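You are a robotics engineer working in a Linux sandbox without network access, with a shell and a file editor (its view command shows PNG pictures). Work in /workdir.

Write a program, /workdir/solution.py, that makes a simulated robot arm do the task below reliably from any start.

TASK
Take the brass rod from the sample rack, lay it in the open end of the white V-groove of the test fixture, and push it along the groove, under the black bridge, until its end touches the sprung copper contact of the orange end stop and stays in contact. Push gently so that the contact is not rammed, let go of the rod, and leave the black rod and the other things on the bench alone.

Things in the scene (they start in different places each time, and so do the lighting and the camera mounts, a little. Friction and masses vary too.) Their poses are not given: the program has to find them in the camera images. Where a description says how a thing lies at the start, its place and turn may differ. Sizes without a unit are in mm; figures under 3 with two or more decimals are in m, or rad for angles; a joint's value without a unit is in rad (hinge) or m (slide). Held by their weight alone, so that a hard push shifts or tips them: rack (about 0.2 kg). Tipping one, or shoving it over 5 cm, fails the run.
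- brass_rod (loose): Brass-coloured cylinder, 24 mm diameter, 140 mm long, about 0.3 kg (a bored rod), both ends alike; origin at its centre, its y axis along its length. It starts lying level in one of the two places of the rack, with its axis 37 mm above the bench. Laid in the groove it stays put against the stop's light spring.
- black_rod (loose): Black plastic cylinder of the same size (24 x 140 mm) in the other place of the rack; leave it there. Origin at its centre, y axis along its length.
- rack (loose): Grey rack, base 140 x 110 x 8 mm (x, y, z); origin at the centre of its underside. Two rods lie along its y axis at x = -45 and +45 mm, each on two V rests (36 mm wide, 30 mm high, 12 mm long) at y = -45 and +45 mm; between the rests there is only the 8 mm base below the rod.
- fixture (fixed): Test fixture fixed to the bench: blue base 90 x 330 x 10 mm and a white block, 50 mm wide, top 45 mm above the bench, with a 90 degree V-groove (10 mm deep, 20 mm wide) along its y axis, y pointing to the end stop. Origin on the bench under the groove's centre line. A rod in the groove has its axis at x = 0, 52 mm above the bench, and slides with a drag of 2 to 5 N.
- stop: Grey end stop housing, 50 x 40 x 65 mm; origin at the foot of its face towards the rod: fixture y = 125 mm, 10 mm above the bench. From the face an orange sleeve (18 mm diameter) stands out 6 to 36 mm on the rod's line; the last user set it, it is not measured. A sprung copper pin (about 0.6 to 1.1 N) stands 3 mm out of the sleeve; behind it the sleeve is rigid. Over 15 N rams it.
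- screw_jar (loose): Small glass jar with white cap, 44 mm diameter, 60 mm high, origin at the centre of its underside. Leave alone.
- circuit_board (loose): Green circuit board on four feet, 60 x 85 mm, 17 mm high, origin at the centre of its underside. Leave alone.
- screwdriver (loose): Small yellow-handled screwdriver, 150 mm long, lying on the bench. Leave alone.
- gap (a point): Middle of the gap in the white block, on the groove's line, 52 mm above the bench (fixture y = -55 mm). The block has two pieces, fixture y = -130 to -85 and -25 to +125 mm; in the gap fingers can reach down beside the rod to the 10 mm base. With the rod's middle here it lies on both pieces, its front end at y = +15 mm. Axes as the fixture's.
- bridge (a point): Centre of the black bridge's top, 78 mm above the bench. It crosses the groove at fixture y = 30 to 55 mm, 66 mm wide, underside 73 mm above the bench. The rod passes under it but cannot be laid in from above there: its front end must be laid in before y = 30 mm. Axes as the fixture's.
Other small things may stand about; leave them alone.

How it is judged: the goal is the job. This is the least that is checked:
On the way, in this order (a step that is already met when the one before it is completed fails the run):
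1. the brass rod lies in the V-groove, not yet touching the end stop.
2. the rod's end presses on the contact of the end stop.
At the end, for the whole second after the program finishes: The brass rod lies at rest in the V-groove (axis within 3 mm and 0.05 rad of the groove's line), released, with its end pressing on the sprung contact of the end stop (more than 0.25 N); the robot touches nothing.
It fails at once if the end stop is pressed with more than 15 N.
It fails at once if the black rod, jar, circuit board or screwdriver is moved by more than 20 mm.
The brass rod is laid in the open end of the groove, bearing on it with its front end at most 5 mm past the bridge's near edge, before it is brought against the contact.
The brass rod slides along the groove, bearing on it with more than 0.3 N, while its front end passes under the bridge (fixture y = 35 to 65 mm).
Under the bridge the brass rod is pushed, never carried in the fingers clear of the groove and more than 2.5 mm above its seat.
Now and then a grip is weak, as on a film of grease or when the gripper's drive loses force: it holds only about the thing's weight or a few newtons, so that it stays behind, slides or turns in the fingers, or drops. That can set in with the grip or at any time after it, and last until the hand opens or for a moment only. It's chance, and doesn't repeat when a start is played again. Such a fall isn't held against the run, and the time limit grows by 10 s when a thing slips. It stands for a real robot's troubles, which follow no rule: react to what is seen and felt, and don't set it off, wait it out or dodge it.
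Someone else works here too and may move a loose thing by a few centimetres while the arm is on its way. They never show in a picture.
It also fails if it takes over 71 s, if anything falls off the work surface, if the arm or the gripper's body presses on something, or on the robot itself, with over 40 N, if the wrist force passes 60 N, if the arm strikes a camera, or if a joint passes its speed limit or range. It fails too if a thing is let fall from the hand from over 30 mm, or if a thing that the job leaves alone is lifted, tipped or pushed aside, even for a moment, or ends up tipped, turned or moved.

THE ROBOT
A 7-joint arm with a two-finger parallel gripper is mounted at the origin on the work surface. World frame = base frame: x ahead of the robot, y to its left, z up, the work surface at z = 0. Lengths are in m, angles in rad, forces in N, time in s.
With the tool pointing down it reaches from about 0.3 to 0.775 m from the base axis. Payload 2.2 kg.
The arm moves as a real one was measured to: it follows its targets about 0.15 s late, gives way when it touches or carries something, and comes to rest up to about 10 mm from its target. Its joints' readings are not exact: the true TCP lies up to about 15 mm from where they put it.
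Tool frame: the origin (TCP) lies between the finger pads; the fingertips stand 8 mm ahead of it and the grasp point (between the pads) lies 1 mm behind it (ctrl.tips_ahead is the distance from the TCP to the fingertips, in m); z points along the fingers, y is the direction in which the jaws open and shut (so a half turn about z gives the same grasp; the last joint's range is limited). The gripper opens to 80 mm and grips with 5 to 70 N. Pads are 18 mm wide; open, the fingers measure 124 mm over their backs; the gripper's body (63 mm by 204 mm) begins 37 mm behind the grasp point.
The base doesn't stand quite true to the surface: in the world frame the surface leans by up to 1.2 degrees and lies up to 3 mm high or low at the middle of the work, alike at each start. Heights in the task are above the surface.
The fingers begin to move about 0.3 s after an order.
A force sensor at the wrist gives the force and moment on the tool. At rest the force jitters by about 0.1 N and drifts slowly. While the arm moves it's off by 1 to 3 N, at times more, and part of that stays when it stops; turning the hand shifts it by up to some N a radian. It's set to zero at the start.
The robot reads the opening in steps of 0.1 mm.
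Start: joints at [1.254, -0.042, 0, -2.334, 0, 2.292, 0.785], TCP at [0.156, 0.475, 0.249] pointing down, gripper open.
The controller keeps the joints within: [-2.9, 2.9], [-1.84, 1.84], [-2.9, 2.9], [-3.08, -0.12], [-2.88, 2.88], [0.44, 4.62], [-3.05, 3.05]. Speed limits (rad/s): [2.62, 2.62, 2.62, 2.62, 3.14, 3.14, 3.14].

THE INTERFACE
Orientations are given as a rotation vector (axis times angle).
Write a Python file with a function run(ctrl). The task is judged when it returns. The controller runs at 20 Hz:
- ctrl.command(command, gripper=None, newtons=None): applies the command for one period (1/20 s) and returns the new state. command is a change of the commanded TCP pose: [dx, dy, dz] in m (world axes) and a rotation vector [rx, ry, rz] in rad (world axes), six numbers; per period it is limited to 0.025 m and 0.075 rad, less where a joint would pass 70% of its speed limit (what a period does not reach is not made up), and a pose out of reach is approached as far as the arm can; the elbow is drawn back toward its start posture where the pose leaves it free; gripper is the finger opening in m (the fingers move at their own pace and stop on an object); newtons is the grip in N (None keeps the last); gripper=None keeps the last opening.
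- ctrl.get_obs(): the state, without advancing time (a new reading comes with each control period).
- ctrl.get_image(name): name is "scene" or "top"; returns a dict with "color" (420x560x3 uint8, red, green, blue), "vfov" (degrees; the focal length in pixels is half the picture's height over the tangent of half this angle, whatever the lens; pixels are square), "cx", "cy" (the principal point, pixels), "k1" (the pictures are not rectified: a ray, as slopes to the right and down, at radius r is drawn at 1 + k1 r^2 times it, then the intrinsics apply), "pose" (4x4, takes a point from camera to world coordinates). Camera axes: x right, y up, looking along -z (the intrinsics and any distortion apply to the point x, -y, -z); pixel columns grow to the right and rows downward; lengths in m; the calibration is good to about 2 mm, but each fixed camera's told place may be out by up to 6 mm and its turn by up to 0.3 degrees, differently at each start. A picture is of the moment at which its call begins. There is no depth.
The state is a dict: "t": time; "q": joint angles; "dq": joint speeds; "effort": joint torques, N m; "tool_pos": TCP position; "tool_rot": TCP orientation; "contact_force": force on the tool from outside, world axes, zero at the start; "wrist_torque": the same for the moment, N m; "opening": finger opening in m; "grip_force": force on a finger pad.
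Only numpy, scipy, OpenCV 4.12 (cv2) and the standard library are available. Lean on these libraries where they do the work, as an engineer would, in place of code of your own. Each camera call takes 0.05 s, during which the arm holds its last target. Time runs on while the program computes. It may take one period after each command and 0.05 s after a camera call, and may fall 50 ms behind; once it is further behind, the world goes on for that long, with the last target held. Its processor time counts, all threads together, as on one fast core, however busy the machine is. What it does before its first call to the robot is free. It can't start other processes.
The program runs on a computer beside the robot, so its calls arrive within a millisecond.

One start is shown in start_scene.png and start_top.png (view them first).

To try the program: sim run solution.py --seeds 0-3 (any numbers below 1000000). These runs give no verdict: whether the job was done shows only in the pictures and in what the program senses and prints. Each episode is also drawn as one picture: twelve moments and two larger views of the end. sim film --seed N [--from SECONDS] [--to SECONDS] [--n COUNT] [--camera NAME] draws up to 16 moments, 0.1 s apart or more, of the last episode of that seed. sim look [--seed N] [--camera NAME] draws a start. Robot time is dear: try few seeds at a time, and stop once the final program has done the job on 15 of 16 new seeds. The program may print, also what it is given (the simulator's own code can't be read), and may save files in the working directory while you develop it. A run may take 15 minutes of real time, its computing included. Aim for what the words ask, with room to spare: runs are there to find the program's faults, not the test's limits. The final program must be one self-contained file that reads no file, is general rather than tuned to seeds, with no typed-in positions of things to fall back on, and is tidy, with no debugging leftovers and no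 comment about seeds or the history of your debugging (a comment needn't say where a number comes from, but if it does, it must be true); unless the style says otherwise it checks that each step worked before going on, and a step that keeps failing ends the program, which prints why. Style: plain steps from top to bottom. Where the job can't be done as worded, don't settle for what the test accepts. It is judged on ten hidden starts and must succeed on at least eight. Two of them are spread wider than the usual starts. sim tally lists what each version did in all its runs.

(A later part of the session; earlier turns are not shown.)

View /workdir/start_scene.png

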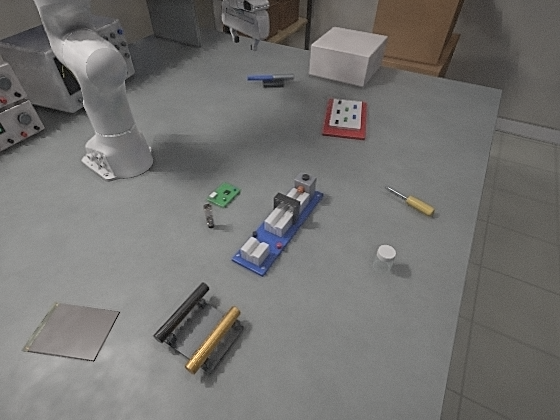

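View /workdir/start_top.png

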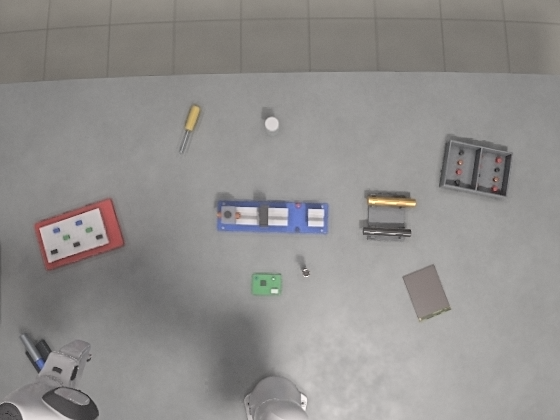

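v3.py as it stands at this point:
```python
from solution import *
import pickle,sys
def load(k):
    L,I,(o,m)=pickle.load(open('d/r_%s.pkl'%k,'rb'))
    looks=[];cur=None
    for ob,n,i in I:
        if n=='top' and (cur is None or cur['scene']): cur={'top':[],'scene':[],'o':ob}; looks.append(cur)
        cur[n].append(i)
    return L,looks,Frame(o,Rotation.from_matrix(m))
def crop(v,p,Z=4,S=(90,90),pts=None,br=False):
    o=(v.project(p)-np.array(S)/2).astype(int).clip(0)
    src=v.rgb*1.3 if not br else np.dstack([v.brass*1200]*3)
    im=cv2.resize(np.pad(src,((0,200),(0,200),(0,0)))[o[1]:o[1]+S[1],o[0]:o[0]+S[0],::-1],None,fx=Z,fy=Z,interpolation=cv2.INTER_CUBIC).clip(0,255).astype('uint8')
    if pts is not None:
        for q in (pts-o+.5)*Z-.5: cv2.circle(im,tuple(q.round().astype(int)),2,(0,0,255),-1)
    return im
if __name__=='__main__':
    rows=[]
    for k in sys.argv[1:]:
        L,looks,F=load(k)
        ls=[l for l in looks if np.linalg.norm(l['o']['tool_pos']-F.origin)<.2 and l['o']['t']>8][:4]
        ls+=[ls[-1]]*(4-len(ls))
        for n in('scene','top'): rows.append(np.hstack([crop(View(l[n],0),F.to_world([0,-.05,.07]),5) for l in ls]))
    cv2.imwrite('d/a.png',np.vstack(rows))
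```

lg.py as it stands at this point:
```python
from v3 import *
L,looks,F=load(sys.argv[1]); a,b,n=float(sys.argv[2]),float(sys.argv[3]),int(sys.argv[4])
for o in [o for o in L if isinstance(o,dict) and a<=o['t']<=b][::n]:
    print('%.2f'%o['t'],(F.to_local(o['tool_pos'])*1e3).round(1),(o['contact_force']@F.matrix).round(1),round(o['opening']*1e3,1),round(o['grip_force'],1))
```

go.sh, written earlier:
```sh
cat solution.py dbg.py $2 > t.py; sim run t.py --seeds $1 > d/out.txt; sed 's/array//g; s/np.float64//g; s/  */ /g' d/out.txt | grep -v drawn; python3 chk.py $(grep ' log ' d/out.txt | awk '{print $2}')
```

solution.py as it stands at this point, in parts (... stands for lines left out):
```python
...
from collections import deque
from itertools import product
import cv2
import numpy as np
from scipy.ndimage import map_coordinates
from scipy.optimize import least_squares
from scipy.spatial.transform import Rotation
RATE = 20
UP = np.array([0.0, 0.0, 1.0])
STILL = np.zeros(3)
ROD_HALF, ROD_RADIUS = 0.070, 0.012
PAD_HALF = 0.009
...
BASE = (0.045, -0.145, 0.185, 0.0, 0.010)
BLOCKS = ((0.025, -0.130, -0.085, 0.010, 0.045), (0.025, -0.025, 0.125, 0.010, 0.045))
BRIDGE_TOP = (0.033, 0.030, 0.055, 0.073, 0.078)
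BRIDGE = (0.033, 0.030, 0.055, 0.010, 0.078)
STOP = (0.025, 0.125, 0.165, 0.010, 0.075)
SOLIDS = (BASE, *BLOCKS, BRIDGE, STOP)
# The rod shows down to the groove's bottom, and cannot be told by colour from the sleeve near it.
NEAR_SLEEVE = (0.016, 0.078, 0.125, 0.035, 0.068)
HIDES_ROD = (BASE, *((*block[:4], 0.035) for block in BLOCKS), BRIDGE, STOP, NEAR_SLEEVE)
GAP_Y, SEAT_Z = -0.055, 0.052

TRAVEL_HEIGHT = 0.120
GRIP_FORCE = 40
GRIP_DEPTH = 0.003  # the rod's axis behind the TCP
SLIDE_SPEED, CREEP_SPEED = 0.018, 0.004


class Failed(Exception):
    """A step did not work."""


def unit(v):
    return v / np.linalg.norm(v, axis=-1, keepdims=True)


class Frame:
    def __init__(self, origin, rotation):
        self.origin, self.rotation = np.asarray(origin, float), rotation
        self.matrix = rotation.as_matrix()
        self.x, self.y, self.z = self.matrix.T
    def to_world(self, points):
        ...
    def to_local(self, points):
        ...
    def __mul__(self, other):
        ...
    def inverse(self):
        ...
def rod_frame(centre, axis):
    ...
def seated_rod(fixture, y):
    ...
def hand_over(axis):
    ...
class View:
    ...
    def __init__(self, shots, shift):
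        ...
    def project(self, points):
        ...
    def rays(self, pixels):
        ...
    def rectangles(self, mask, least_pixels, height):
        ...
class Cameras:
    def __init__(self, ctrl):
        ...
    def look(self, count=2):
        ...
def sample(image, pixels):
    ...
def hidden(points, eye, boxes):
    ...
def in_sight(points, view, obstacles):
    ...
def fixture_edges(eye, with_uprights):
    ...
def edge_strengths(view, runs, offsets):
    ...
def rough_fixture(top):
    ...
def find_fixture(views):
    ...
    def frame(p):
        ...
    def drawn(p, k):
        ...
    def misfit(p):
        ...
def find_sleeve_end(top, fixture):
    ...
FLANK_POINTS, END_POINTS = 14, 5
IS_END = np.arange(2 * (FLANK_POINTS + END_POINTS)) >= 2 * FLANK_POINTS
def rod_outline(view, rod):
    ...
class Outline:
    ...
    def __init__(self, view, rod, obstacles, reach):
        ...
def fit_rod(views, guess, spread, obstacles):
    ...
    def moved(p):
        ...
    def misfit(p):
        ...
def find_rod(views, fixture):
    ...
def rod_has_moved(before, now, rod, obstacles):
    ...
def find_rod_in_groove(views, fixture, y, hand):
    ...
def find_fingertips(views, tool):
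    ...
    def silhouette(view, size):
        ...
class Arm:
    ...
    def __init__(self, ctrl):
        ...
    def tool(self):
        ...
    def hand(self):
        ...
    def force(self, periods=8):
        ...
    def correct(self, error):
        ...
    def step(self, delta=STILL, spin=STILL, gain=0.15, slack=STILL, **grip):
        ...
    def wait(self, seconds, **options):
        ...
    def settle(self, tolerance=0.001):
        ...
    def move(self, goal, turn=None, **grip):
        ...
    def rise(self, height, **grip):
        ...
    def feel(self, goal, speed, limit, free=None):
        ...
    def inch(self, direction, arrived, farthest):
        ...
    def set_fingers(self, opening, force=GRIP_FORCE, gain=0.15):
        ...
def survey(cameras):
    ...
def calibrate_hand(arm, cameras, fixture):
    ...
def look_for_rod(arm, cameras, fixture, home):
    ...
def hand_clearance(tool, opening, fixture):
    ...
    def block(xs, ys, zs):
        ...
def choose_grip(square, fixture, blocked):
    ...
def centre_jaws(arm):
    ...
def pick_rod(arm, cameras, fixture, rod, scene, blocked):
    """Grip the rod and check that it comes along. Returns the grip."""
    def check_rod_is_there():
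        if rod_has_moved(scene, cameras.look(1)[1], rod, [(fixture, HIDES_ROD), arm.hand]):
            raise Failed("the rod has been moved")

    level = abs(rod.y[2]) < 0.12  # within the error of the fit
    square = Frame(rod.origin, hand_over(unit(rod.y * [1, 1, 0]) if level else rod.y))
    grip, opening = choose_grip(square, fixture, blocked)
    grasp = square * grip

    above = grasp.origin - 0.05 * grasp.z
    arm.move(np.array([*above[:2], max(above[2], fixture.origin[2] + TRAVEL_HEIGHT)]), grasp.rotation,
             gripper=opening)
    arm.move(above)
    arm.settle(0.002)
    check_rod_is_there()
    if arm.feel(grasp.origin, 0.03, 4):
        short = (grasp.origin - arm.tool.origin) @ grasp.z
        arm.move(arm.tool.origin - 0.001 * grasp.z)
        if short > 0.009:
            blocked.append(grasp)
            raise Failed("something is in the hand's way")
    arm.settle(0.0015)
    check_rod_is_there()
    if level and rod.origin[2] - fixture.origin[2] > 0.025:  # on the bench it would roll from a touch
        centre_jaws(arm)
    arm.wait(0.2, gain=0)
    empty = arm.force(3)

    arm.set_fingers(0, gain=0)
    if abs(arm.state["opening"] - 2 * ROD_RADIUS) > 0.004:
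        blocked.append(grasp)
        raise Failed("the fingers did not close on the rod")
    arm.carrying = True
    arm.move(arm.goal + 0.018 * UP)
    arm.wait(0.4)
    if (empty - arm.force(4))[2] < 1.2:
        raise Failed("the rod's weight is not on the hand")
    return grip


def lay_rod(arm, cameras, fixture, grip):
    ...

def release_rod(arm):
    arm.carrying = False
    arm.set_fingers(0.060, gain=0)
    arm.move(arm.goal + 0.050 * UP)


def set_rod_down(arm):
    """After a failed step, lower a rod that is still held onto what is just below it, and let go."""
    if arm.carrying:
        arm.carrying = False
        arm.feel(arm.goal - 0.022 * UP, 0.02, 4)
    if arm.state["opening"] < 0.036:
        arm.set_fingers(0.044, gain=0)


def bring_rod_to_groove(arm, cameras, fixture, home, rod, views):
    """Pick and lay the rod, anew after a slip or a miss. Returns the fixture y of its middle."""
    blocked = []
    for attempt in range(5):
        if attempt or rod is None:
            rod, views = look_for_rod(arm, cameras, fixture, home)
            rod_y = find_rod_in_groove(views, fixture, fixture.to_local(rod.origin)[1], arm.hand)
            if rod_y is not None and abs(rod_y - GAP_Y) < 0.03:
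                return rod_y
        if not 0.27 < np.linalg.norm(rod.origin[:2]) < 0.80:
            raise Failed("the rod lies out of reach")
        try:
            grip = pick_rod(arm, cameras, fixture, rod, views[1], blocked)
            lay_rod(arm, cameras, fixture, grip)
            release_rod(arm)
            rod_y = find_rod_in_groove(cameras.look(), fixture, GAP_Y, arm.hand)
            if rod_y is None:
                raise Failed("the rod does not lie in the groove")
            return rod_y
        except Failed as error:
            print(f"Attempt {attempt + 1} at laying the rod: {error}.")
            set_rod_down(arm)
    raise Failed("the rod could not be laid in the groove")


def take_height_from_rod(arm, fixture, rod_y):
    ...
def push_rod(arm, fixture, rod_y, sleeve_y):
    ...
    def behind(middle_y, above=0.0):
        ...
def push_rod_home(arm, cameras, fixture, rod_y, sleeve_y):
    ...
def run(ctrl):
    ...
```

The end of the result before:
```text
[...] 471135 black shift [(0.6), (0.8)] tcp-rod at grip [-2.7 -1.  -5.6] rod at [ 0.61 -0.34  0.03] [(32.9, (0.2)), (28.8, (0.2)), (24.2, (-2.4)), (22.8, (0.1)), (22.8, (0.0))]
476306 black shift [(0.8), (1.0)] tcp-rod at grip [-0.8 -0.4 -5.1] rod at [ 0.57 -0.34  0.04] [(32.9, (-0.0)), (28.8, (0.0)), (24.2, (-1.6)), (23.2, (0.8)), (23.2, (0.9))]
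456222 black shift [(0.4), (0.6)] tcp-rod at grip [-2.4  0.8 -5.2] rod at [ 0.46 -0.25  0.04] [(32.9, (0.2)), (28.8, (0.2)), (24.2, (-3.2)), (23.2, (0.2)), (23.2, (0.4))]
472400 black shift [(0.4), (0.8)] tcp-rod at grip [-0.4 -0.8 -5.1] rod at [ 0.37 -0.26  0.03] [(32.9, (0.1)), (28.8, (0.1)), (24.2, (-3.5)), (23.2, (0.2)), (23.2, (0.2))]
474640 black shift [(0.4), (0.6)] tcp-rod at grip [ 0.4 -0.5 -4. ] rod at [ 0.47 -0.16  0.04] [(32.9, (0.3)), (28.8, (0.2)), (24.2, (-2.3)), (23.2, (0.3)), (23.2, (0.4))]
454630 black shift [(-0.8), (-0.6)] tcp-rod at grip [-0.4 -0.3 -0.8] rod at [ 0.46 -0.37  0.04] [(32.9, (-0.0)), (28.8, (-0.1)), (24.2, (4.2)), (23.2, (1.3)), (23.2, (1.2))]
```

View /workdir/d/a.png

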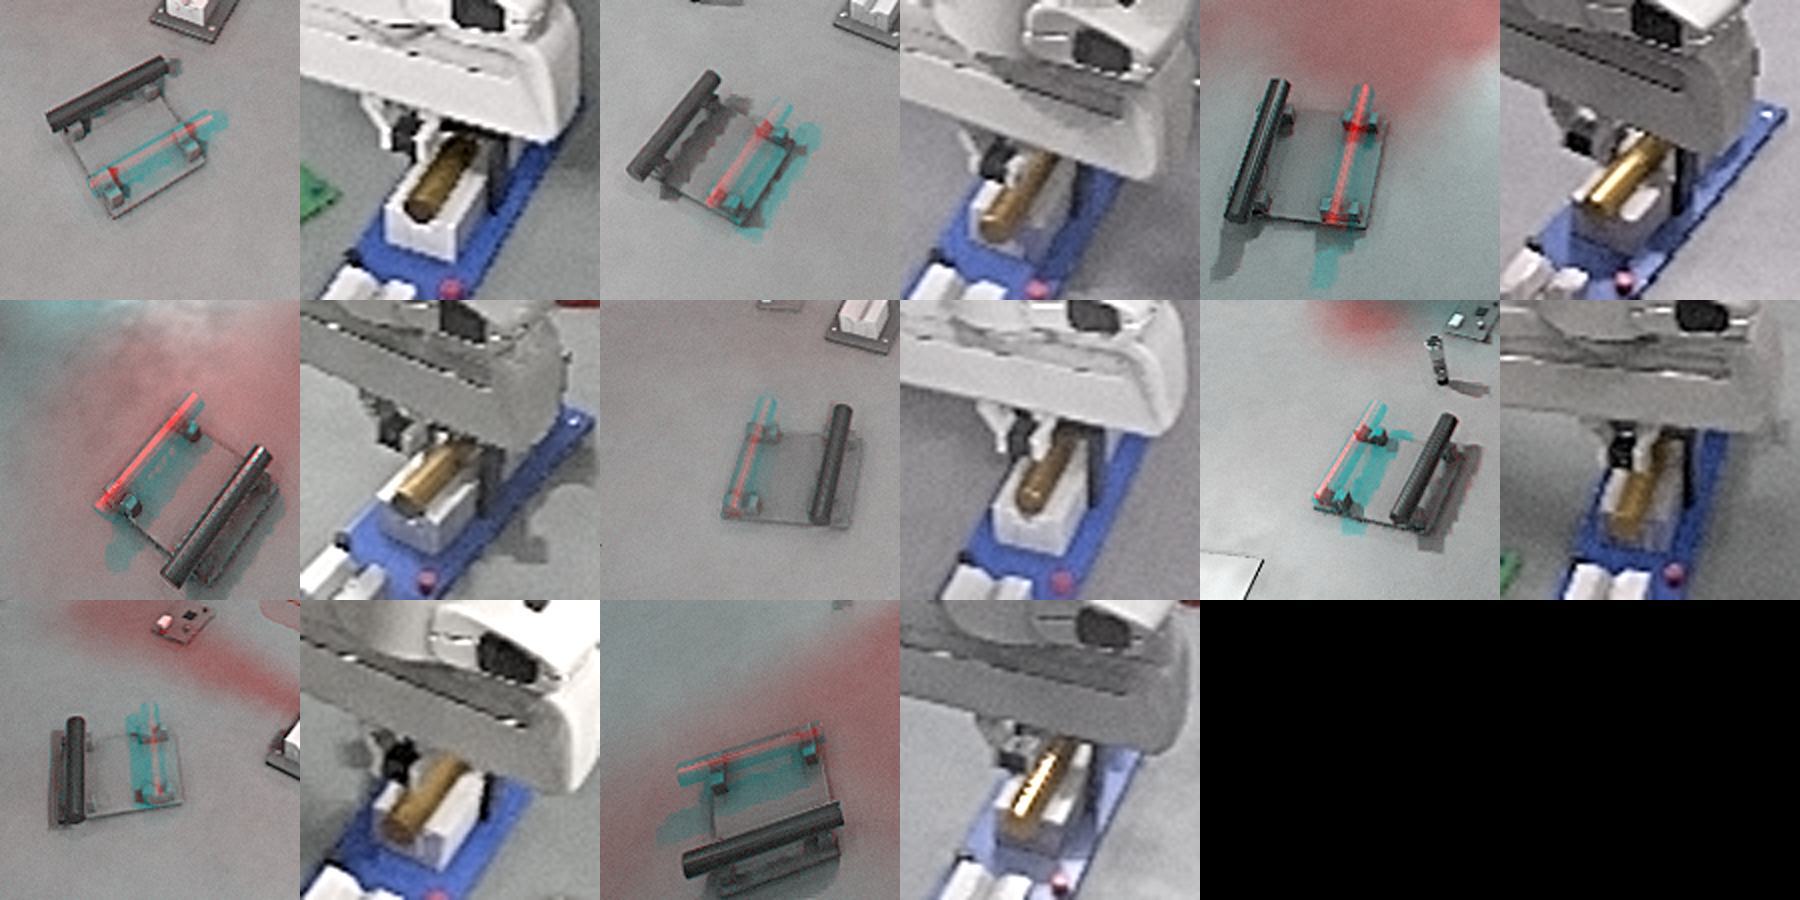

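```bash
cd /workdir; sed -i 's/^GRIP_DEPTH = 0.003/GRIP_DEPTH = 0.002/' solution.py; cat > odd.py <<'E'

_D={}
_pr=pick_rod; _cg=choose_grip; _hm=rod_has_moved
def _mode(): return {459008:0,457257:1,471135:2,476306:3,456222:4}[int(_I[0][2]['pose'][0,3]*1e6)]
def choose_grip(sq,*a):
    g,o=_cg(sq,*a); m=_mode()
    if 'done' not in _D and m<4:
        _D['done']=g; sh,le=[(0.022,0),(-0.022,0),(0,0.3),(0.01,-0.3)][m]; print('  SECRET',sh,le)
        return Frame([sh,0,GRIP_DEPTH],Rotation.from_euler('y',le)),o
    return g,o
def pick_rod(*a):
    r=_pr(*a)
    if _D.get('done'): r=_D['done']; _D['done']=None
    return r
def rod_has_moved(*a):
    if _mode()==4 and 'm' not in _D: _D['m']=1; return True
    return _hm(*a)
def _hook(s,k):
    o=s.c.get_obs()
    if _mode()==4:
        if 'n' not in _D and o['grip_force']>20: _D['n']=0
        if 'n' in _D:
            _D['n']+=1
            if _D['n']<8: return dict(gripper=0.026)
            if _D['n']==8: return dict(gripper=0.0)
    return k
E
sh go.sh 30-34 odd.py | grep -v -e find_fingertips -e survey
```

```text
seed 30: ran (40.67 s, 0.12 s of it while the program computed)
 peaks (forces smoothed over 0.04 s; joint_speed as a share of its limit): {'wrist_N': 7.4, 'joint_speed': 0.42}
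 printed:
 0.4 fit_rod (([ 568.7, -278.9, 34.9]), 'd', ([-0.4, 1.3, 6.2]), ([ 0.486, 0.874, -0.016]), ([0.98, 0.98]))
 SECRET 0.022 0
 grip dF [-0.2 -1.3 -0. ] dp [ 0.7 2.6 -1.4]
 15.0 pick_rod (([ 70.6, -301. , 48.3]), ([ 0.3, 0.2, -3.7]), ([ 0.024, -0.016, -0.011]), 0.0233, 39.7, (([0.022, 0. , 0.002]), ([0., 0., 0.])))
 17.6 fit_rod (([ 0.1, -79.9, 89.4]), 'd', ([ 0.7, -25. , 1.4]), ([-0.064, 0.995, -0.073]), ([0.92, 0.96]))
 19.8 lay_rod (([ -0.6, -29.8, 53. ]), ([-1.4, 0.1, 1.1]), ([0.102, 0.338, 0.011]), 0.0233, 43.0, None)
 21.4 fit_rod (([ -0.3, -53.6, 51.4]), 'd', ([-0.3, 1.4, -0.6]), ([-0.056, 0.998, -0.014]), ([0.92, 0.97]))
 25.2 take_height_from_rod [-6.5 4. -9.2]
 39.1 push_rod (([ 11. , -50.5, 119. ]), ([1.5, 1.3, 0.2]), ([-0.017, -0. , -0. ]), 0.0004, 0.0, (np.True_, (0.04369963079837213)))
 39.3 fit_rod (([-0.3, 48.4, 52.1]), 'd', ([-0.3, 4.7, 0.1]), ([-0.048, 0.999, -0.017]), ([0.75, 0.88]))
 Done: the rod lies in the groove against the stop.
 log 459008
seed 31: ran (40.57 s, 0.12 s of it while the program computed)
 peaks (forces smoothed over 0.04 s; joint_speed as a share of its limit): {'wrist_N': 6.42, 'joint_speed': 0.4}
 printed:
 0.4 fit_rod (([ 582.3, -273.3, 42.5]), 'd', ([-1.4, 4.7, 4.2]), ([ 0.028, 0.997, -0.065]), ([0.98, 0.98]))
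 SECRET -0.022 0
 grip dF [-0.2 0.9 0.9] dp [0. 0.3 0. ]
 15.3 pick_rod (([ -29.2, -383.7, 50.1]), ([-0.3, -0.1, -2. ]), ([-0.123, 0.015, 0.007]), 0.0232, 40.0, (([-0.022, 0. , 0.002]), ([0., 0., 0.])))
 18.2 fit_rod (([ -1.4, -36.3, 87.1]), 'd', ([-0.4, 19.8, 0.6]), ([ 0.02 , 0.989, -0.147]), ([0.5 , 0.92]))
 21.1 lay_rod (([ 1.1, -74.4, 46.1]), ([-0.5, -0.2, 2.5]), ([0.009, 0.11 , 0.195]), 0.0232, 40.0, None)
 22.7 fit_rod (([ -0.6, -55. , 52. ]), 'd', ([-0.6, -0. , -0. ]), ([ 0.016, 1. , -0.011]), ([0.5 , 0.95]))
 26.7 take_height_from_rod [-2. 2.8 -0.9]
 39.0 push_rod (([ 12.1, -69.5, 115. ]), ([-0. , -0.7, 2. ]), ([-0.042, 0.004, -0.006]), 0.0004, 0.0, (np.True_, (0.023131847375156743)))
 39.2 fit_rod (([-1. , 31.1, 52.1]), 'd', ([-1. , 8. , 0.1]), ([ 0.026, 1. , -0.012]), ([0.33, 0.86]))
 Done: the rod lies in the groove against the stop.
 log 457257
seed 32: ran (39.61 s, 0.16 s of it while the program computed)
 peaks (forces smoothed over 0.04 s; joint_speed as a share of its limit): {'wrist_N': 6.19, 'joint_speed': 0.61}
 printed:
 0.4 fit_rod (([ 608. , -338.3, 31.7]), 'd', ([-0.8, 2.3, 4.6]), ([-0.329, 0.944, -0.006]), ([0.98, 0.98]))
 SECRET 0 0.3
 grip dF [-0.2 0.2 -0.2] dp [-0.1 0.2 0.2]
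 14.2 pick_rod (([ 90.9, -456.9, 50.3]), ([ 0.1, -0.2, -2.5]), ([-0.636, -0.155, -0.001]), 0.023, 40.0, (([0. , 0. , 0.002]), ([0. , 0.3, 0. ])))
 17.4 fit_rod (([ -1.4, -50.1, 94.9]), 'd', ([-0.4, 4.5, 6.3]), ([ 0.108, 0.942, -0.319]), ([0.86, 0.93]))
 20.0 lay_rod (([ 0. , -57. , 44.5]), ([-3.7, -1.4, 2.4]), ([-0.442, 0.772, 0.32 ]), 0.023, 40.0, None)
 21.6 fit_rod (([ -0.4, -56.5, 52. ]), 'd', ([-0.4, -1.5, 0. ]), ([ 0.105, 0.994, -0.005]), ([0.18, 0.95]))
 25.4 take_height_from_rod [ -9.2 9.1 -11.7]
 38.0 push_rod (([ 8.4, -57.7, 115. ]), ([ 0.4, -0.2, 0.9]), ([-0.015, -0.005, -0.008]), 0.0004, 0.0, (np.True_, (0.03402200630738908)))
 38.2 fit_rod (([ 0.1, 40.5, 52. ]), 'd', ([0.1, 6.5, 0. ]), ([ 0.109, 0.994, -0.006]), ([0.5 , 0.91]))
 Done: the rod lies in the groove against the stop.
 log 471135
seed 33: ran (42.26 s, 0.11 s of it while the program computed)
 peaks (forces smoothed over 0.04 s; joint_speed as a share of its limit): {'wrist_N': 6.48, 'joint_speed': 0.44}
 printed:
 0.4 fit_rod (([ 569.9, -338.3, 38.5]), 'd', ([-1.8, 1.2, 7. ]), ([ 0.146, 0.989, -0.027]), ([0.98, 0.98]))
 SECRET 0.01 -0.3
 grip dF [-0.5 0.7 0.2] dp [-0.3 0.8 0.3]
 16.0 pick_rod (([ 89.7, -478.9, 55.1]), ([-0.1, 0.1, -3.1]), ([ 0.588, -0.069, -0.002]), 0.0232, 40.0, (([0.01 , 0. , 0.002]), ([ 0. , -0.3, 0. ])))
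 19.2 fit_rod (([ -1.6, -61.8, 85.2]), 'd', ([-0.4, -6.8, -0.7]), ([0.154, 0.949, 0.275]), ([0.91, 0.95]))
 21.4 lay_rod (([ 0.9, -48.8, 52.2]), ([-2.9, -0.4, 2.1]), ([ 0.449, 0.542, -0.121]), 0.0232, 40.0, None)
 23.0 fit_rod (([ -0.2, -55.6, 51.7]), 'd', ([-0.2, -0.6, -0.3]), ([ 0.152, 0.988, -0.004]), ([0.95, 0.97]))
 26.8 take_height_from_rod [-6.3 3.6 -6.9]
 40.7 push_rod (([ 10.3, -46.4, 115.8]), ([ 0.5, -0.8, -0.2]), ([-0.012, -0.009, -0.007]), 0.0004, 0.0, (np.True_, (0.043309055488430837)))
 40.9 fit_rod (([-1.1, 52.6, 52.2]), 'd', ([-1.1, 9.3, 0.2]), ([ 0.156, 0.988, -0.006]), ([0.5 , 0.91]))
 Done: the rod lies in the groove against the stop.
 log 476306
seed 34: ran (58.72 s, 0.32 s of it while the program computed)
 peaks (forces smoothed over 0.04 s; joint_speed as a share of its limit): {'wrist_N': 11.65, 'joint_speed': 0.69}
 printed:
 0.4 fit_rod (([ 464.1, -247.7, 42.2]), 'd', ([0.2, 1.9, 5.2]), ([-0.324, 0.943, -0.076]), ([0.98, 0.98]))
 8.4 pick_rod FAILED the rod has been moved
 Attempt 1 at laying the rod: the rod has been moved.
 10.1 fit_rod (([ -39.2, -344.3, 33.1]), 'd', ([0.8, 2.6, 4.4]), ([-0.322, 0.944, -0.073]), ([0.98, 0.98]))
 10.6 fit_rod (([ -39.1, -344.6, 33.4]), 'd', ([0.4, 2.3, 4.6]), ([-0.321, 0.945, -0.066]), ([0.98, 0.98]))
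 10.6 fit_rod (([ -38.2, -345.2, 36.3]), 'd', ([-38.2, -0.6, -15.7]), ([-0.305, 0.952, -0.023]), ([0.98, 0.98]))
 grip dF [ 0.6 0.5 -1.2] dp [ 0.1 0.1 -0. ]
 19.3 pick_rod FAILED the rod's weight is not on the hand
 Attempt 2 at laying the rod: the rod's weight is not on the hand.
 22.3 fit_rod (([ -35.7, -347. , 33. ]), 'd', ([-0.1, 2.9, 4.3]), ([-0.31 , 0.949, -0.057]), ([0.98, 0.98]))
 22.7 fit_rod (([ -35.7, -347.3, 32.9]), 'd', ([-0.2, 2.2, 4.2]), ([-0.314, 0.948, -0.06 ]), ([0.98, 0.98]))
 22.8 fit_rod (([ -34.6, -347.9, 35.7]), 'd', ([-34.6, -0.6, -16.3]), ([-0.298, 0.954, -0.021]), ([0.98, 0.98]))
 grip dF [ 0.2 0.6 -1.1] dp [ 0.1 0.2 -0. ]
 31.5 pick_rod (([ -35.4, -349.7, 43.7]), ([ 0.1, -0.1, -3.5]), ([-0.061, 0.033, 0.001]), 0.0232, 40.0, (([0. , 0. , 0.002]), ([0., 0., 0.])))
 34.2 fit_rod (([ -1. , -53.2, 86.2]), 'd', ([-0.2, 1.4, 0. ]), ([-0.092, 0.996, -0.01 ]), ([0.89, 0.94]))
 36.5 lay_rod (([ 0.1, -56.7, 50.3]), ([-4. , -0.3, 0.7]), ([-0.165, 0.836, 0.026]), 0.0232, 40.0, None)
 38.1 fit_rod (([ -0.8, -55.9, 51.7]), 'd', ([-0.8, -0.9, -0.3]), ([-0.099, 0.995, -0.015]), ([0.89, 0.96]))
 42.1 take_height_from_rod [-6.1 0.8 0.1]
 57.1 push_rod (([ 12.8, -40.9, 112.5]), ([0.9, 0.1, 0.1]), ([-0.018, -0.005, 0.003]), 0.0004, 0.0, (np.True_, (0.05309779287188504)))
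 57.3 fit_rod (([-0.6, 54.4, 52.1]), 'd', ([-0.6, 1.3, 0.1]), ([-0.09 , 0.996, -0.018]), ([0.5 , 0.88]))
 Done: the rod lies in the groove against the stop.
 log 456222
5 run
459008 dq [0.6 0.5 0.3 0.8 1.3 0.5 0.7] at 6.5167
457257 dq [0.8 0.5 0.6 0.4 1.3 0.4 1.1] at 6.4667
471135 dq [1.1 0.6 0.8 1.1 1.7 1.  1.9] at 6.2083
476306 dq [0.8 0.4 0.4 0.6 1.4 0.6 1.2] at 6.8583
456222 dq [0.8 0.7 0.6 0.4 2.1 0.6 2.2] at 6.175
```

```bash
cd /workdir; python3 - <<'E'
s=open('solution.py').read()
def rep(a,b):
    global s
    assert s.count(a)==1,(a,s.count(a)); s=s.replace(a,b)
rep('''    """A step did not work."""
''','''    """A step did not work."""


class RodMoved(Failed):
    """The rod is no longer where it was seen."""
''')
rep('''raise Failed("the rod has been moved")''','''raise RodMoved("the rod has been moved")''')
rep("        if rod_has_moved(scene,","        if scene and rod_has_moved(scene,")
rep('''"""Grip the rod and check that it comes along. Returns the grip."""''','''"""Grip the rod and check that it comes along. Returns the grip.

    On the way down the rod is compared with the earlier scene view, if one is given.
    """''')
rep("""    blocked = []
""","""    blocked, doubted = [], None
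""")
rep("""        try:
            grip = pick_rod(arm, cameras, fixture, rod, views[1], blocked)
""","""        false_alarm = doubted and np.linalg.norm(rod.origin - doubted.origin) < 0.003
        try:
            grip = pick_rod(arm, cameras, fixture, rod, None if false_alarm else views[1], blocked)
""")
rep("""            set_rod_down(arm)
""","""            doubted = rod if isinstance(error, RodMoved) else None
            set_rod_down(arm)
""")
open('solution.py','w').write(s)
E
sh go.sh 40-45 drop.py | grep -v -e find_fingertips -e survey | cut -c1-170
```

```text
seed 40: ran (55.13 s, 0.28 s of it while the program computed)
 peaks (forces smoothed over 0.04 s; joint_speed as a share of its limit): {'wrist_N': 5.97, 'joint_speed': 0.53}
 printed:
 0.4 fit_rod (([ 591.2, -312.5, 40.6]), 'd', ([-1. , 0.3, -0.7]), ([0.328, 0.945, 0.002]), ([0.98, 0.98]))
 grip dF [-0.2 0.7 0.5] dp [-0.1 0.7 0.1]
 16.0 pick_rod (([ 185.2, -333.8, 49.7]), ([-0.2, -0.6, -3.2]), ([-0.036, 0.018, -0.008]), 0.0232, 40.0, (([0. , 0. , 0.002]), ([0., 0., 0.])))
 DROP -0.07 17.6167
 18.2 lay_rod FAILED the rod slipped out of the fingers
 Attempt 1 at laying the rod: the rod slipped out of the fingers.
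 20.8 fit_rod (([ 6.8, -46.6, 55.2]), 'd', ([ 0.1, -0.4, 20.5]), ([0.376, 0.927, 0.009]), ([0.98, 0.95]))
 21.2 fit_rod (([ 6.9, -46.4, 55.3]), 'd', ([-0.3, -0.1, 20.6]), ([0.382, 0.924, 0.017]), ([0.98, 0.92]))
 21.2 fit_rod (([ 6.3, -46.3, 53.8]), 'd', ([6.3, 0.1, 1.8]), ([ 0.371, 0.929, -0.005]), ([0.98, 0.92]))
 grip dF [ 0.2 -0. 0.3] dp [0. 0.4 0. ]
 29.8 pick_rod (([ 8.2, -45.8, 72.2]), ([ 0.3, -0.2, -2.5]), ([-0.033, 0.007, -0.003]), 0.0232, 39.9, (([0. , 0. , 0.002]), ([0., 0., 0.])))
 31.6 fit_rod (([ -1.1, -56.1, 89.1]), 'd', ([-0.1, -0.3, 0.4]), ([ 0.251, 0.968, -0.025]), ([0.5 , 0.94]))
 34.1 lay_rod (([ 0.8, -54.5, 49.1]), ([-1.6, -0.3, 2.4]), ([-0.091, 0.36 , 0.017]), 0.0232, 39.9, None)
 35.7 fit_rod (([ -1. , -56. , 52.2]), 'd', ([-1. , -1. , 0.2]), ([ 0.249, 0.968, -0.005]), ([0.5 , 0.95]))
 39.8 take_height_from_rod [-7.4 2.8 3. ]
 53.5 push_rod (([ 8.1, -59.8, 114.3]), ([-1. , -0.7, 1.6]), ([-0.008, -0.041, -0.009]), 0.0004, 0.0, (np.True_, (0.030914381569266812)))
 53.7 fit_rod (([-0.2, 38.1, 52. ]), 'd', ([-0.2, 7.2, -0. ]), ([ 0.257, 0.967, -0.006]), ([0.83, 0.83]))
 Done: the rod lies in the groove against the stop.
 log 461571
seed 41: ran (55.54 s, 0.19 s of it while the program computed)
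 peaks (forces smoothed over 0.04 s; joint_speed as a share of its limit): {'wrist_N': 6.13, 'joint_speed': 0.7}
 printed:
 0.4 fit_rod (([ 430.9, -236.7, 34.8]), 'd', ([-1. , -0.3, 2.6]), ([-0.486, 0.873, 0.029]), ([0.98, 0.98]))
 grip dF [ 0.5 0.1 -0.9] dp [ 0. 0.1 -0. ]
 15.3 pick_rod (([-113.9, -367.3, 46.7]), ([-0.5, -0.7, -3.6]), ([-0.097, 0.013, -0.003]), 0.0233, 39.8, (([0. , 0. , 0.002]), ([0., 0., 0.])))
 DROP -0.07 16.9167
 17.5 lay_rod FAILED the rod slipped out of the fingers
 Attempt 1 at laying the rod: the rod slipped out of the fingers.
 20.1 fit_rod (([ 65.9, -48.4, 19.1]), 'd', ([ 0.4, 1.9, -16.2]), ([ 0.834, 0.535, -0.137]), ([0.98, 0.92]))
 20.5 fit_rod (([ 65.9, -48.3, 19.3]), 'd', ([ -0.1, 2.1, -16. ]), ([ 0.835, 0.533, -0.137]), ([0.98, 0.92]))
 20.6 fit_rod (([ 9.4, -40.9, 51.9]), 'd', ([ 9.4, 7.4, -0.1]), ([-0.209, 0.978, -0.004]), ([0.15, 0.02]))
 grip dF [-0.3 0. -0.9] dp [ 0.1 -0.2 -0.1]
 27.6 pick_rod (([ 89.2, -40.6, 25.2]), ([ 0.3, -0.2, -3.6]), ([ 0.629, -1.041, 0.023]), 0.0233, 39.8, (([0.02 , 0. , 0.002]), ([ 0. , -0.4, 0. ])))
 31.4 fit_rod (([ -1.1, -54.1, 87.8]), 'd', ([ 0. , 0.3, -0.5]), ([-0.211, 0.976, 0.044]), ([0.95, 0.95]))
 34.0 lay_rod (([ 0.2, -35.5, 49.3]), ([-1.2, 0.6, 1.6]), ([ 0.312, 0.275, -0.264]), 0.0233, 39.8, None)
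 35.6 fit_rod (([ -0.6, -55.4, 51.6]), 'd', ([-0.6, -0.4, -0.4]), ([-0.198, 0.98 , -0.001]), ([0.96, 0.92]))
 39.6 take_height_from_rod [-8.3 8.2 -6. ]
 53.9 push_rod (([ 10.5, -43. , 118.8]), ([-0.8, 0.6, 0.4]), ([-0.04 , 0.029, 0.007]), 0.0004, 0.0, (np.True_, (0.04996983241011026)))
 54.1 fit_rod (([-0., 51., 52.]), 'd', ([-0. , 1.1, 0. ]), ([-0.194, 0.981, -0.004]), ([0.5 , 0.25]))
 Stopped: after the push the rod is not seen in the groove.
 log 444375
seed 42: ran (54.8 s, 0.25 s of it while the program computed)
 peaks (forces smoothed over 0.04 s; joint_speed as a share of its limit): {'wrist_N': 6.3, 'joint_speed': 0.48}
 printed:
 0.4 fit_rod (([ 577.5, -300.6, 39.7]), 'd', ([0.4, 3.4, 6.7]), ([-0.138, 0.989, -0.055]), ([0.98, 0.98]))
 grip dF [ 0.2 -0.1 -1.4] dp [-0. 0.2 -0.1]
 15.2 pick_rod (([ -21.2, -321.1, 51.7]), ([ 0.1, 0.5, -2.8]), ([-0.057, 0.015, -0.007]), 0.0232, 40.0, (([0. , 0. , 0.002]), ([0., 0., 0.])))
 DROP -0.33 15.625
 16.2 lay_rod FAILED the rod slipped out of the fingers
 Attempt 1 at laying the rod: the rod slipped out of the fingers.
 18.6 fit_rod (([ -22.1, -305.1, 36.9]), 'd', ([0.8, 3.7, 5.6]), ([-0.12 , 0.993, -0.019]), ([0.98, 0.98]))
 19.0 fit_rod (([ -22.1, -305.1, 37.3]), 'd', ([0.8, 3.2, 6. ]), ([-0.121, 0.992, -0.026]), ([0.98, 0.98]))
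 19.1 fit_rod (([ -21.7, -305.4, 39.3]), 'd', ([-21.7, -0.3, -12.7]), ([-0.118, 0.993, -0.014]), ([0.98, 0.98]))
 grip dF [0.2 0.6 0.3] dp [ 0. 0.1 -0. ]
 29.1 pick_rod (([ -22.1, -306. , 52.3]), ([-0.1, 0.2, -2.5]), ([-0.07 , 0.02 , -0.001]), 0.0232, 39.9, (([0. , 0. , 0.002]), ([0., 0., 0.])))
 32.0 fit_rod (([ -0.3, -56.1, 89.2]), 'd', ([-0.5, -0.2, 0.3]), ([-0.114, 0.99 , -0.085]), ([0.5 , 0.94]))
 34.5 lay_rod (([ 1.4, -54.8, 47.7]), ([-1. , 0.4, 3.4]), ([ 0.156, 0.391, -0.047]), 0.0232, 39.9, None)
 36.1 fit_rod (([ -0.5, -55.7, 52. ]), 'd', ([-0.5, -0.7, -0. ]), ([-0.118, 0.993, -0.012]), ([0.5 , 0.96]))
 39.9 take_height_from_rod [-0.1 1.3 -6.2]
 53.1 push_rod (([ 8.6, -71.4, 121.2]), ([ 1. , -1. , 1.7]), ([-0.02 , 0.032, -0.011]), 0.0004, 0.0, (np.True_, (0.024777101030586703)))
 53.4 fit_rod (([-0.4, 30.9, 52. ]), 'd', ([-0.4, 6.1, 0. ]), ([-0.113, 0.994, -0.012]), ([0.1 , 0.88]))
 Done: the rod lies in the groove against the stop.
 log 456372
seed 43: ran (55.11 s, 0.31 s of it while the program computed)
 peaks (forces smoothed over 0.04 s; joint_speed as a share of its limit): {'wrist_N': 6.43, 'joint_speed': 0.4}
 printed:
 0.4 fit_rod (([ 583.4, -358.3, 44.6]), 'd', ([-2.2, 0.7, 5.9]), ([0.314, 0.949, 0.001]), ([0.98, 0.98]))
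 grip dF [-0.3 0.8 0.4] dp [-0.2 0.9 0.1]
 16.2 pick_rod (([ -22.1, -331.2, 54.1]), ([-0.2, 0.3, -3.6]), ([-0.056, 0.014, -0. ]), 0.0232, 40.0, (([0. , 0. , 0.002]), ([0., 0., 0.])))
 DROP -0.24 17.125
 17.7 lay_rod FAILED the rod slipped out of the fingers
 Attempt 1 at laying the rod: the rod slipped out of the fingers.
 20.1 fit_rod (([ 6.3, -205.2, 23.8]), 'd', ([ 0.3, -0.9, -10.5]), ([-0.209, 0.976, 0.064]), ([0.98, 0.98]))
 20.2 fit_rod (([ 71.6, 700.7, 83.8]), 'd', ([28.3, -9.1, 46.7]), ([ 0.948, 0.319, -0.015]), ([0.68, 0.02]))
 20.6 fit_rod (([ 6.4, -205.7, 24.8]), 'd', ([ 0.5, -1.3, -9.5]), ([-0.209, 0.976, 0.061]), ([0.98, 0.98]))
 20.7 fit_rod (([ 71.3, 698.6, 87.1]), 'd', ([27.9, -7. , 49.9]), ([ 0.948, 0.318, -0.011]), ([0.68, 0.02]))
 20.7 fit_rod (([ 6.7, -206. , 27. ]), 'd', ([ 6.7, -0.3, -25. ]), ([-0.217, 0.976, 0.004]), ([0.98, 0.98]))
 grip dF [-0. 0.3 0.2] dp [-0.4 0.7 0.3]
 31.0 pick_rod (([ 6.6, -206.5, 40.5]), ([-0.4, 0.1, -3.7]), ([-0.077, -0.028, -0.006]), 0.0232, 40.0, (([0. , 0. , 0.002]), ([0., 0., 0.])))
 33.8 fit_rod (([ -0. , -55.4, 87.9]), 'd', ([-0.6, -0. , -0.9]), ([-0.203, 0.973, 0.106]), ([0.86, 0.94]))
 35.3 lay_rod (([ 0.9, -55.6, 58.8]), ([-2.4, 1.6, 1. ]), ([-0.201, 0.535, -0.181]), 0.0232, 40.0, None)
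 36.9 fit_rod (([ -1.5, -54.2, 51.8]), 'd', ([-1.5, 0.8, -0.2]), ([-0.203, 0.979, -0.003]), ([0.29, 0.96]))
 40.9 take_height_from_rod [-4.4 5. -1.7]
 53.5 push_rod (([ 9.9, -79.8, 118. ]), ([-0.9, -0.6, -0.3]), ([-0.023, 0.022, -0.013]), 0.0004, 0.0, (np.True_, (0.017869675461201946)))
 53.7 fit_rod (([ 0. , 25.7, 52. ]), 'd', ([0. , 7.8, 0. ]), ([-0.21 , 0.978, -0.003]), ([0.06, 0.86]))
 Done: the rod lies in the groove against the stop.
 log 479661
seed 44: ran (47.09 s, 0.64 s of it while the program computed)
 peaks (forces smoothed over 0.04 s; joint_speed as a share of its limit): {'wrist_N': 7.53, 'joint_speed': 0.45}
 printed:
 0.4 fit_rod (([ 537.8, -255.2, 37. ]), 'd', ([0. , 2. , 2.8]), ([ 0.266, 0.964, -0.02 ]), ([0.98, 0.98]))
 grip dF [-0. 0.9 0.5] dp [-0.2 0.7 0.3]
 15.8 pick_rod (([ -56.3, -452.9, 47.3]), ([ 0. , 0.1, -2.8]), ([-0.055, 0.007, 0.002]), 0.0232, 40.0, (([0. , 0. , 0.002]), ([0., 0., 0.])))
 DROP -0.15 17.425
 18.0 lay_rod FAILED the rod slipped out of the fingers
 Attempt 1 at laying the rod: the rod slipped out of the fingers.
 20.4 fit_rod (([ 65.3, -40.6, 20.8]), 'd', ([ -1.7, 2.7, -13.9]), ([ 0.68 , 0.71 , -0.184]), ([0.98, 0.89]))
 20.5 fit_rod (([221.4, 432.7, 11.5]), 'd', ([ 9.8, 15.5, -30.4]), ([-0.297, 0.955, 0.021]), ([0.85, 0.65]))
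 21.0 fit_rod (([ 65.2, -40.7, 20.6]), 'd', ([ -1.7, 2.6, -14.1]), ([ 0.682, 0.711, -0.172]), ([0.98, 0.89]))
 21.0 fit_rod (([218.2, 430.2, 27.7]), 'd', ([ 4.7, 10.9, -14.1]), ([-0.228, 0.948, -0.221]), ([0.88, 0.72]))
 21.1 fit_rod (([ 12.8, -10.9, 52. ]), 'd', ([12.8, 29.8, 0. ]), ([-0.319, 0.948, -0.014]), ([0.26, 0.1 ]))
 25.5 pick_rod FAILED something is in the hand's way
 Attempt 2 at laying the rod: something is in the hand's way.
 27.4 fit_rod (([ 65.5, -40.5, 20.5]), 'd', ([ -1.8, 2.9, -14.2]), ([ 0.68 , 0.712, -0.177]), ([0.98, 0.87]))
 27.9 fit_rod (([ 65.4, -40.7, 20.6]), 'd', ([ -1.6, 2.7, -14. ]), ([ 0.679, 0.712, -0.176]), ([0.98, 0.87]))
 27.9 fit_rod (([ 12. , -11.4, 51.9]), 'd', ([12. , 29.3, -0.1]), ([-0.318, 0.948, -0.013]), ([0.27, 0.07]))
 32.4 pick_rod FAILED something is in the hand's way
 Attempt 3 at laying the rod: something is in the hand's way.
 34.3 fit_rod (([ 65.4, -40.6, 20.6]), 'd', ([ -1.7, 2.8, -14.1]), ([ 0.68 , 0.712, -0.175]), ([0.98, 0.87]))
 34.7 fit_rod (([ 65.5, -40.7, 20.7]), 'd', ([ -1.6, 2.8, -14. ]), ([ 0.679, 0.712, -0.179]), ([0.98, 0.87]))
 34.7 fit_rod (([ 12.8, -10.6, 52.2]), 'd', ([12.8, 30.1, 0.2]), ([-0.319, 0.948, -0.015]), ([0.26, 0.14]))
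 38.9 pick_rod FAILED something is in the hand's way
 Attempt 4 at laying the rod: something is in the hand's way.
 40.7 fit_rod (([ 65.4, -40.6, 20.5]), 'd', ([ -1.7, 2.8, -14.2]), ([ 0.682, 0.711, -0.171]), ([0.98, 0.87]))
 41.2 fit_rod (([ 65.4, -40.6, 20.3]), 'd', ([ -1.7, 2.8, -14.4]), ([ 0.681, 0.712, -0.174]), ([0.98, 0.87]))
 41.2 fit_rod (([ 12.9, -10.8, 52. ]), 'd', ([12.9, 29.8, 0. ]), ([-0.316, 0.949, -0.014]), ([0.26, 0.07]))
 45.7 pick_rod FAILED something is in the hand's way
 Attempt 5 at laying the rod: something is in the hand's way.
 Stopped: the rod could not be laid in the groove.
 log 474490
seed 45: ran (32.62 s, 0.17 s of it while the program computed)
 peaks (forces smoothed over 0.04 s; joint_speed as a share of its limit): {'wrist_N': 6.81, 'joint_speed': 0.64}
 printed:
 0.4 fit_rod (([ 547.2, -278. , 53.8]), 'd', ([0.9, 2.6, 7.1]), ([-0.469, 0.881, -0.056]), ([0.98, 0.98]))
 grip dF [-0.4 0.1 -0.6] dp [-0.1 -0.1 -0.1]
 14.2 pick_rod FAILED the rod slipped out of the fingers
 Attempt 1 at laying the rod: the rod slipped out of the fingers.
 17.2 fit_rod (([ -25.9, -261.7, 35.8]), 'd', ([-0.4, 3. , 6.5]), ([-0.468, 0.882, -0.057]), ([0.98, 0.98]))
 17.6 fit_rod (([ -25.8, -261.6, 35.2]), 'd', ([-0.4, 3.1, 5.9]), ([-0.469, 0.882, -0.051]), ([0.98, 0.98]))
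 17.7 fit_rod (([ -25. , -262.5, 38.8]), 'd', ([-25. , -0.9, -13.2]), ([-0.462, 0.887, -0.029]), ([0.98, 0.98]))
 grip dF [-0.3 0.4 -0.8] dp [-0. 0.1 -0. ]
 26.4 pick_rod (([ -24.2, -265.4, 46.5]), ([-0.3, 0. , -2.6]), ([-0.054, 0.034, -0.004]), 0.0232, 40.0, (([0. , 0. , 0.002]), ([0., 0., 0.])))
 DROP -0.07 27.6667
 28.2 lay_rod FAILED the rod slipped out of the fingers
 Attempt 2 at laying the rod: the rod slipped out of the fingers.
 30.8 fit_rod (([326.6, -35.9, 12.8]), 'd', ([ 4. , -1. , -18.5]), ([-0.432, 0.902, -0.021]), ([0.98, 0.98]))
 31.2 fit_rod (([326.6, -35.8, 13.1]), 'd', ([ 3.9, -1.5, -18.2]), ([-0.43 , 0.902, -0.027]), ([0.98, 0.98]))
 31.2 fit_rod (([ -0. , -35.8, 52. ]), 'd', ([0., 0., 0.]), ([-0.189, 0.982, -0.023]), ([0.03, 0.03]))
 Stopped: the rod lies out of reach.
 log 455219
6 run
Traceback (most recent call last):
  File "/workdir/chk.py", line 10, in <module>
    d=np.dstack([g(s1),g(s1),g(s0)])
                 ~^^^^
  File "/workdir/chk.py", line 9, in <lambda>
    g=lambda v:cv2.cvtColor(crop(v,rod.origin,2,(150,150)),cv2.COLOR_BGR2GRAY)
                                   ^^^^^^^^^^
AttributeError: 'NoneType' object has no attribute 'origin'
```

```bash
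cd /workdir; python3 - <<'E'
from v3 import *
def get(k):
    L,looks,F=load(k)
    F,sh=find_fixture([View(looks[0][n],0) for n in('top','scene')]); print(sh*1e3)
    return L,looks,F,lambda l:[View(l[n],s) for n,s in zip(('top','scene'),sh)]
L,looks,F,mk=get('444375'); v=mk(looks[-2]); r=seated_rod(F,.05)
a=[crop(v[1],r.origin,6,(75,75),v[1].project(rod_outline(v[1],r)[0]),b) for b in (0,1)]
L,looks,F,mk=get('474490'); l=[l for l in looks if l['o']['t']>20][0]; v=mk(l)
a+=[crop(x,F.to_world([.22,.43,.02]),6,(75,75),None,b) for x,b in ((v[0],0),(v[0],1))]
b=[crop(x,F.to_world([.06,-.04,.02]),5,(90,90)) for x in v]
l=[l for l in looks if l['o']['t']>22][0];b+=[crop(x,F.to_world([.06,-.04,.02]),5,(90,90)) for x in mk(l)]
cv2.imwrite('d/a.png',np.vstack([np.hstack(a),np.hstack(b)]))
rod=find_rod(v,F); sq=Frame(rod.origin,hand_over(rod.y))
for sh in(0,-.02,.02,.035,-.035):
  print(sh,[round(hand_clearance(sq*Frame([sh,0,.002],Rotation.from_euler('y',le)),.038,F)*1e3,1) for le in(-.6,-.4,-.2,0,.2,.4,.6)])
print(choose_grip(sq,F,[])[0].origin,choose_grip(sq,F,[])[0].rotation.as_rotvec())
for k in '461571 444375 456372 479661 474490 455219'.split(): get(k)
E
python3 lg.py 474490 24.3 25.6 2
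```

View /workdir/d/a.png

```text
[[ 1.74658733  0.99945589  0.18493873]
 [-1.74658733 -0.99945589 -0.18493873]]
[[ 0.14266976  0.0850094   0.01401274]
 [-0.14266976 -0.0850094  -0.01401274]]
0 [np.float64(-8.4), np.float64(-10.8), np.float64(-10.5), np.float64(-9.9), np.float64(-11.7), np.float64(-8.6), np.float64(-10.9)]
-0.02 [np.float64(-10.2), np.float64(-12.1), np.float64(-9.1), np.float64(-10.8), np.float64(-10.8), np.float64(-8.9), np.float64(-12.4)]
0.02 [np.float64(1.8), np.float64(-6.7), np.float64(-8.8), np.float64(-8.9), np.float64(-12.4), np.float64(-9.7), np.float64(-12.9)]
0.035 [np.float64(0.7), np.float64(6.1), np.float64(-2.0), np.float64(-9.4), np.float64(-8.4), np.float64(-11.0), np.float64(-15.2)]
-0.035 [np.float64(-10.7), np.float64(-11.9), np.float64(-10.1), np.float64(-9.4), np.float64(-12.4), np.float64(-8.8), np.float64(-6.2)]
[0.    0.    0.002] [0. 0. 0.]
[[ 5.67252917  3.67883458  0.38145062]
 [-5.67252917 -3.67883458 -0.38145062]]
[[ 1.74658733  0.99945589  0.18493873]
 [-1.74658733 -0.99945589 -0.18493873]]
[[ 0.80177989  0.4331186   0.07891731]
 [-0.80177989 -0.4331186  -0.07891731]]
[[ 1.93564312  1.16875013  0.09835531]
 [-1.93564312 -1.16875013 -0.09835531]]
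[[ 0.14266976  0.0850094   0.01401274]
 [-0.14266976 -0.0850094  -0.01401274]]
[[-1.82427378 -1.14086046 -0.12756314]
 [ 1.82427378  1.14086046  0.12756314]]
24.32 [ 70.4 -39.6  71.3] [ 0.7  0.7 -0.1] 48.0 0.0
24.42 [ 68.4 -39.6  69.9] [0.2 0.4 0.2] 48.0 0.0
24.52 [ 66.7 -39.6  68.6] [ 0.2  0.1 -0.6] 48.0 0.0
24.62 [ 65.5 -39.8  66.5] [ 0.4 -0.5 -0.6] 48.0 0.0
24.72 [ 63.9 -40.2  62.9] [-0.3 -0.3 -0. ] 48.0 0.0
24.82 [ 63.4 -40.5  58.5] [ 0.1 -0.7 -0.2] 48.0 0.0
24.92 [ 63.9 -40.6  53.8] [-0.4 -0.4  0.4] 48.0 0.0
25.02 [ 64.7 -40.6  49.4] [ 0.1 -0.3  0.2] 48.0 0.0
25.12 [ 65.8 -40.6  45.5] [ 0.3  0.1 -1. ] 48.0 0.0
25.22 [ 67.  -40.7  42.9] [0.7 0.7 2.7] 48.0 0.0
25.32 [ 68.4 -40.7  42.7] [-0.6  0.2  5. ] 48.0 0.0
25.42 [ 68.7 -40.7  42.5] [-0.8  0.   7.3] 48.0 0.0
25.52 [ 68.9 -40.7  42.7] [-0.4  0.1  3.2] 48.0 0.0
```

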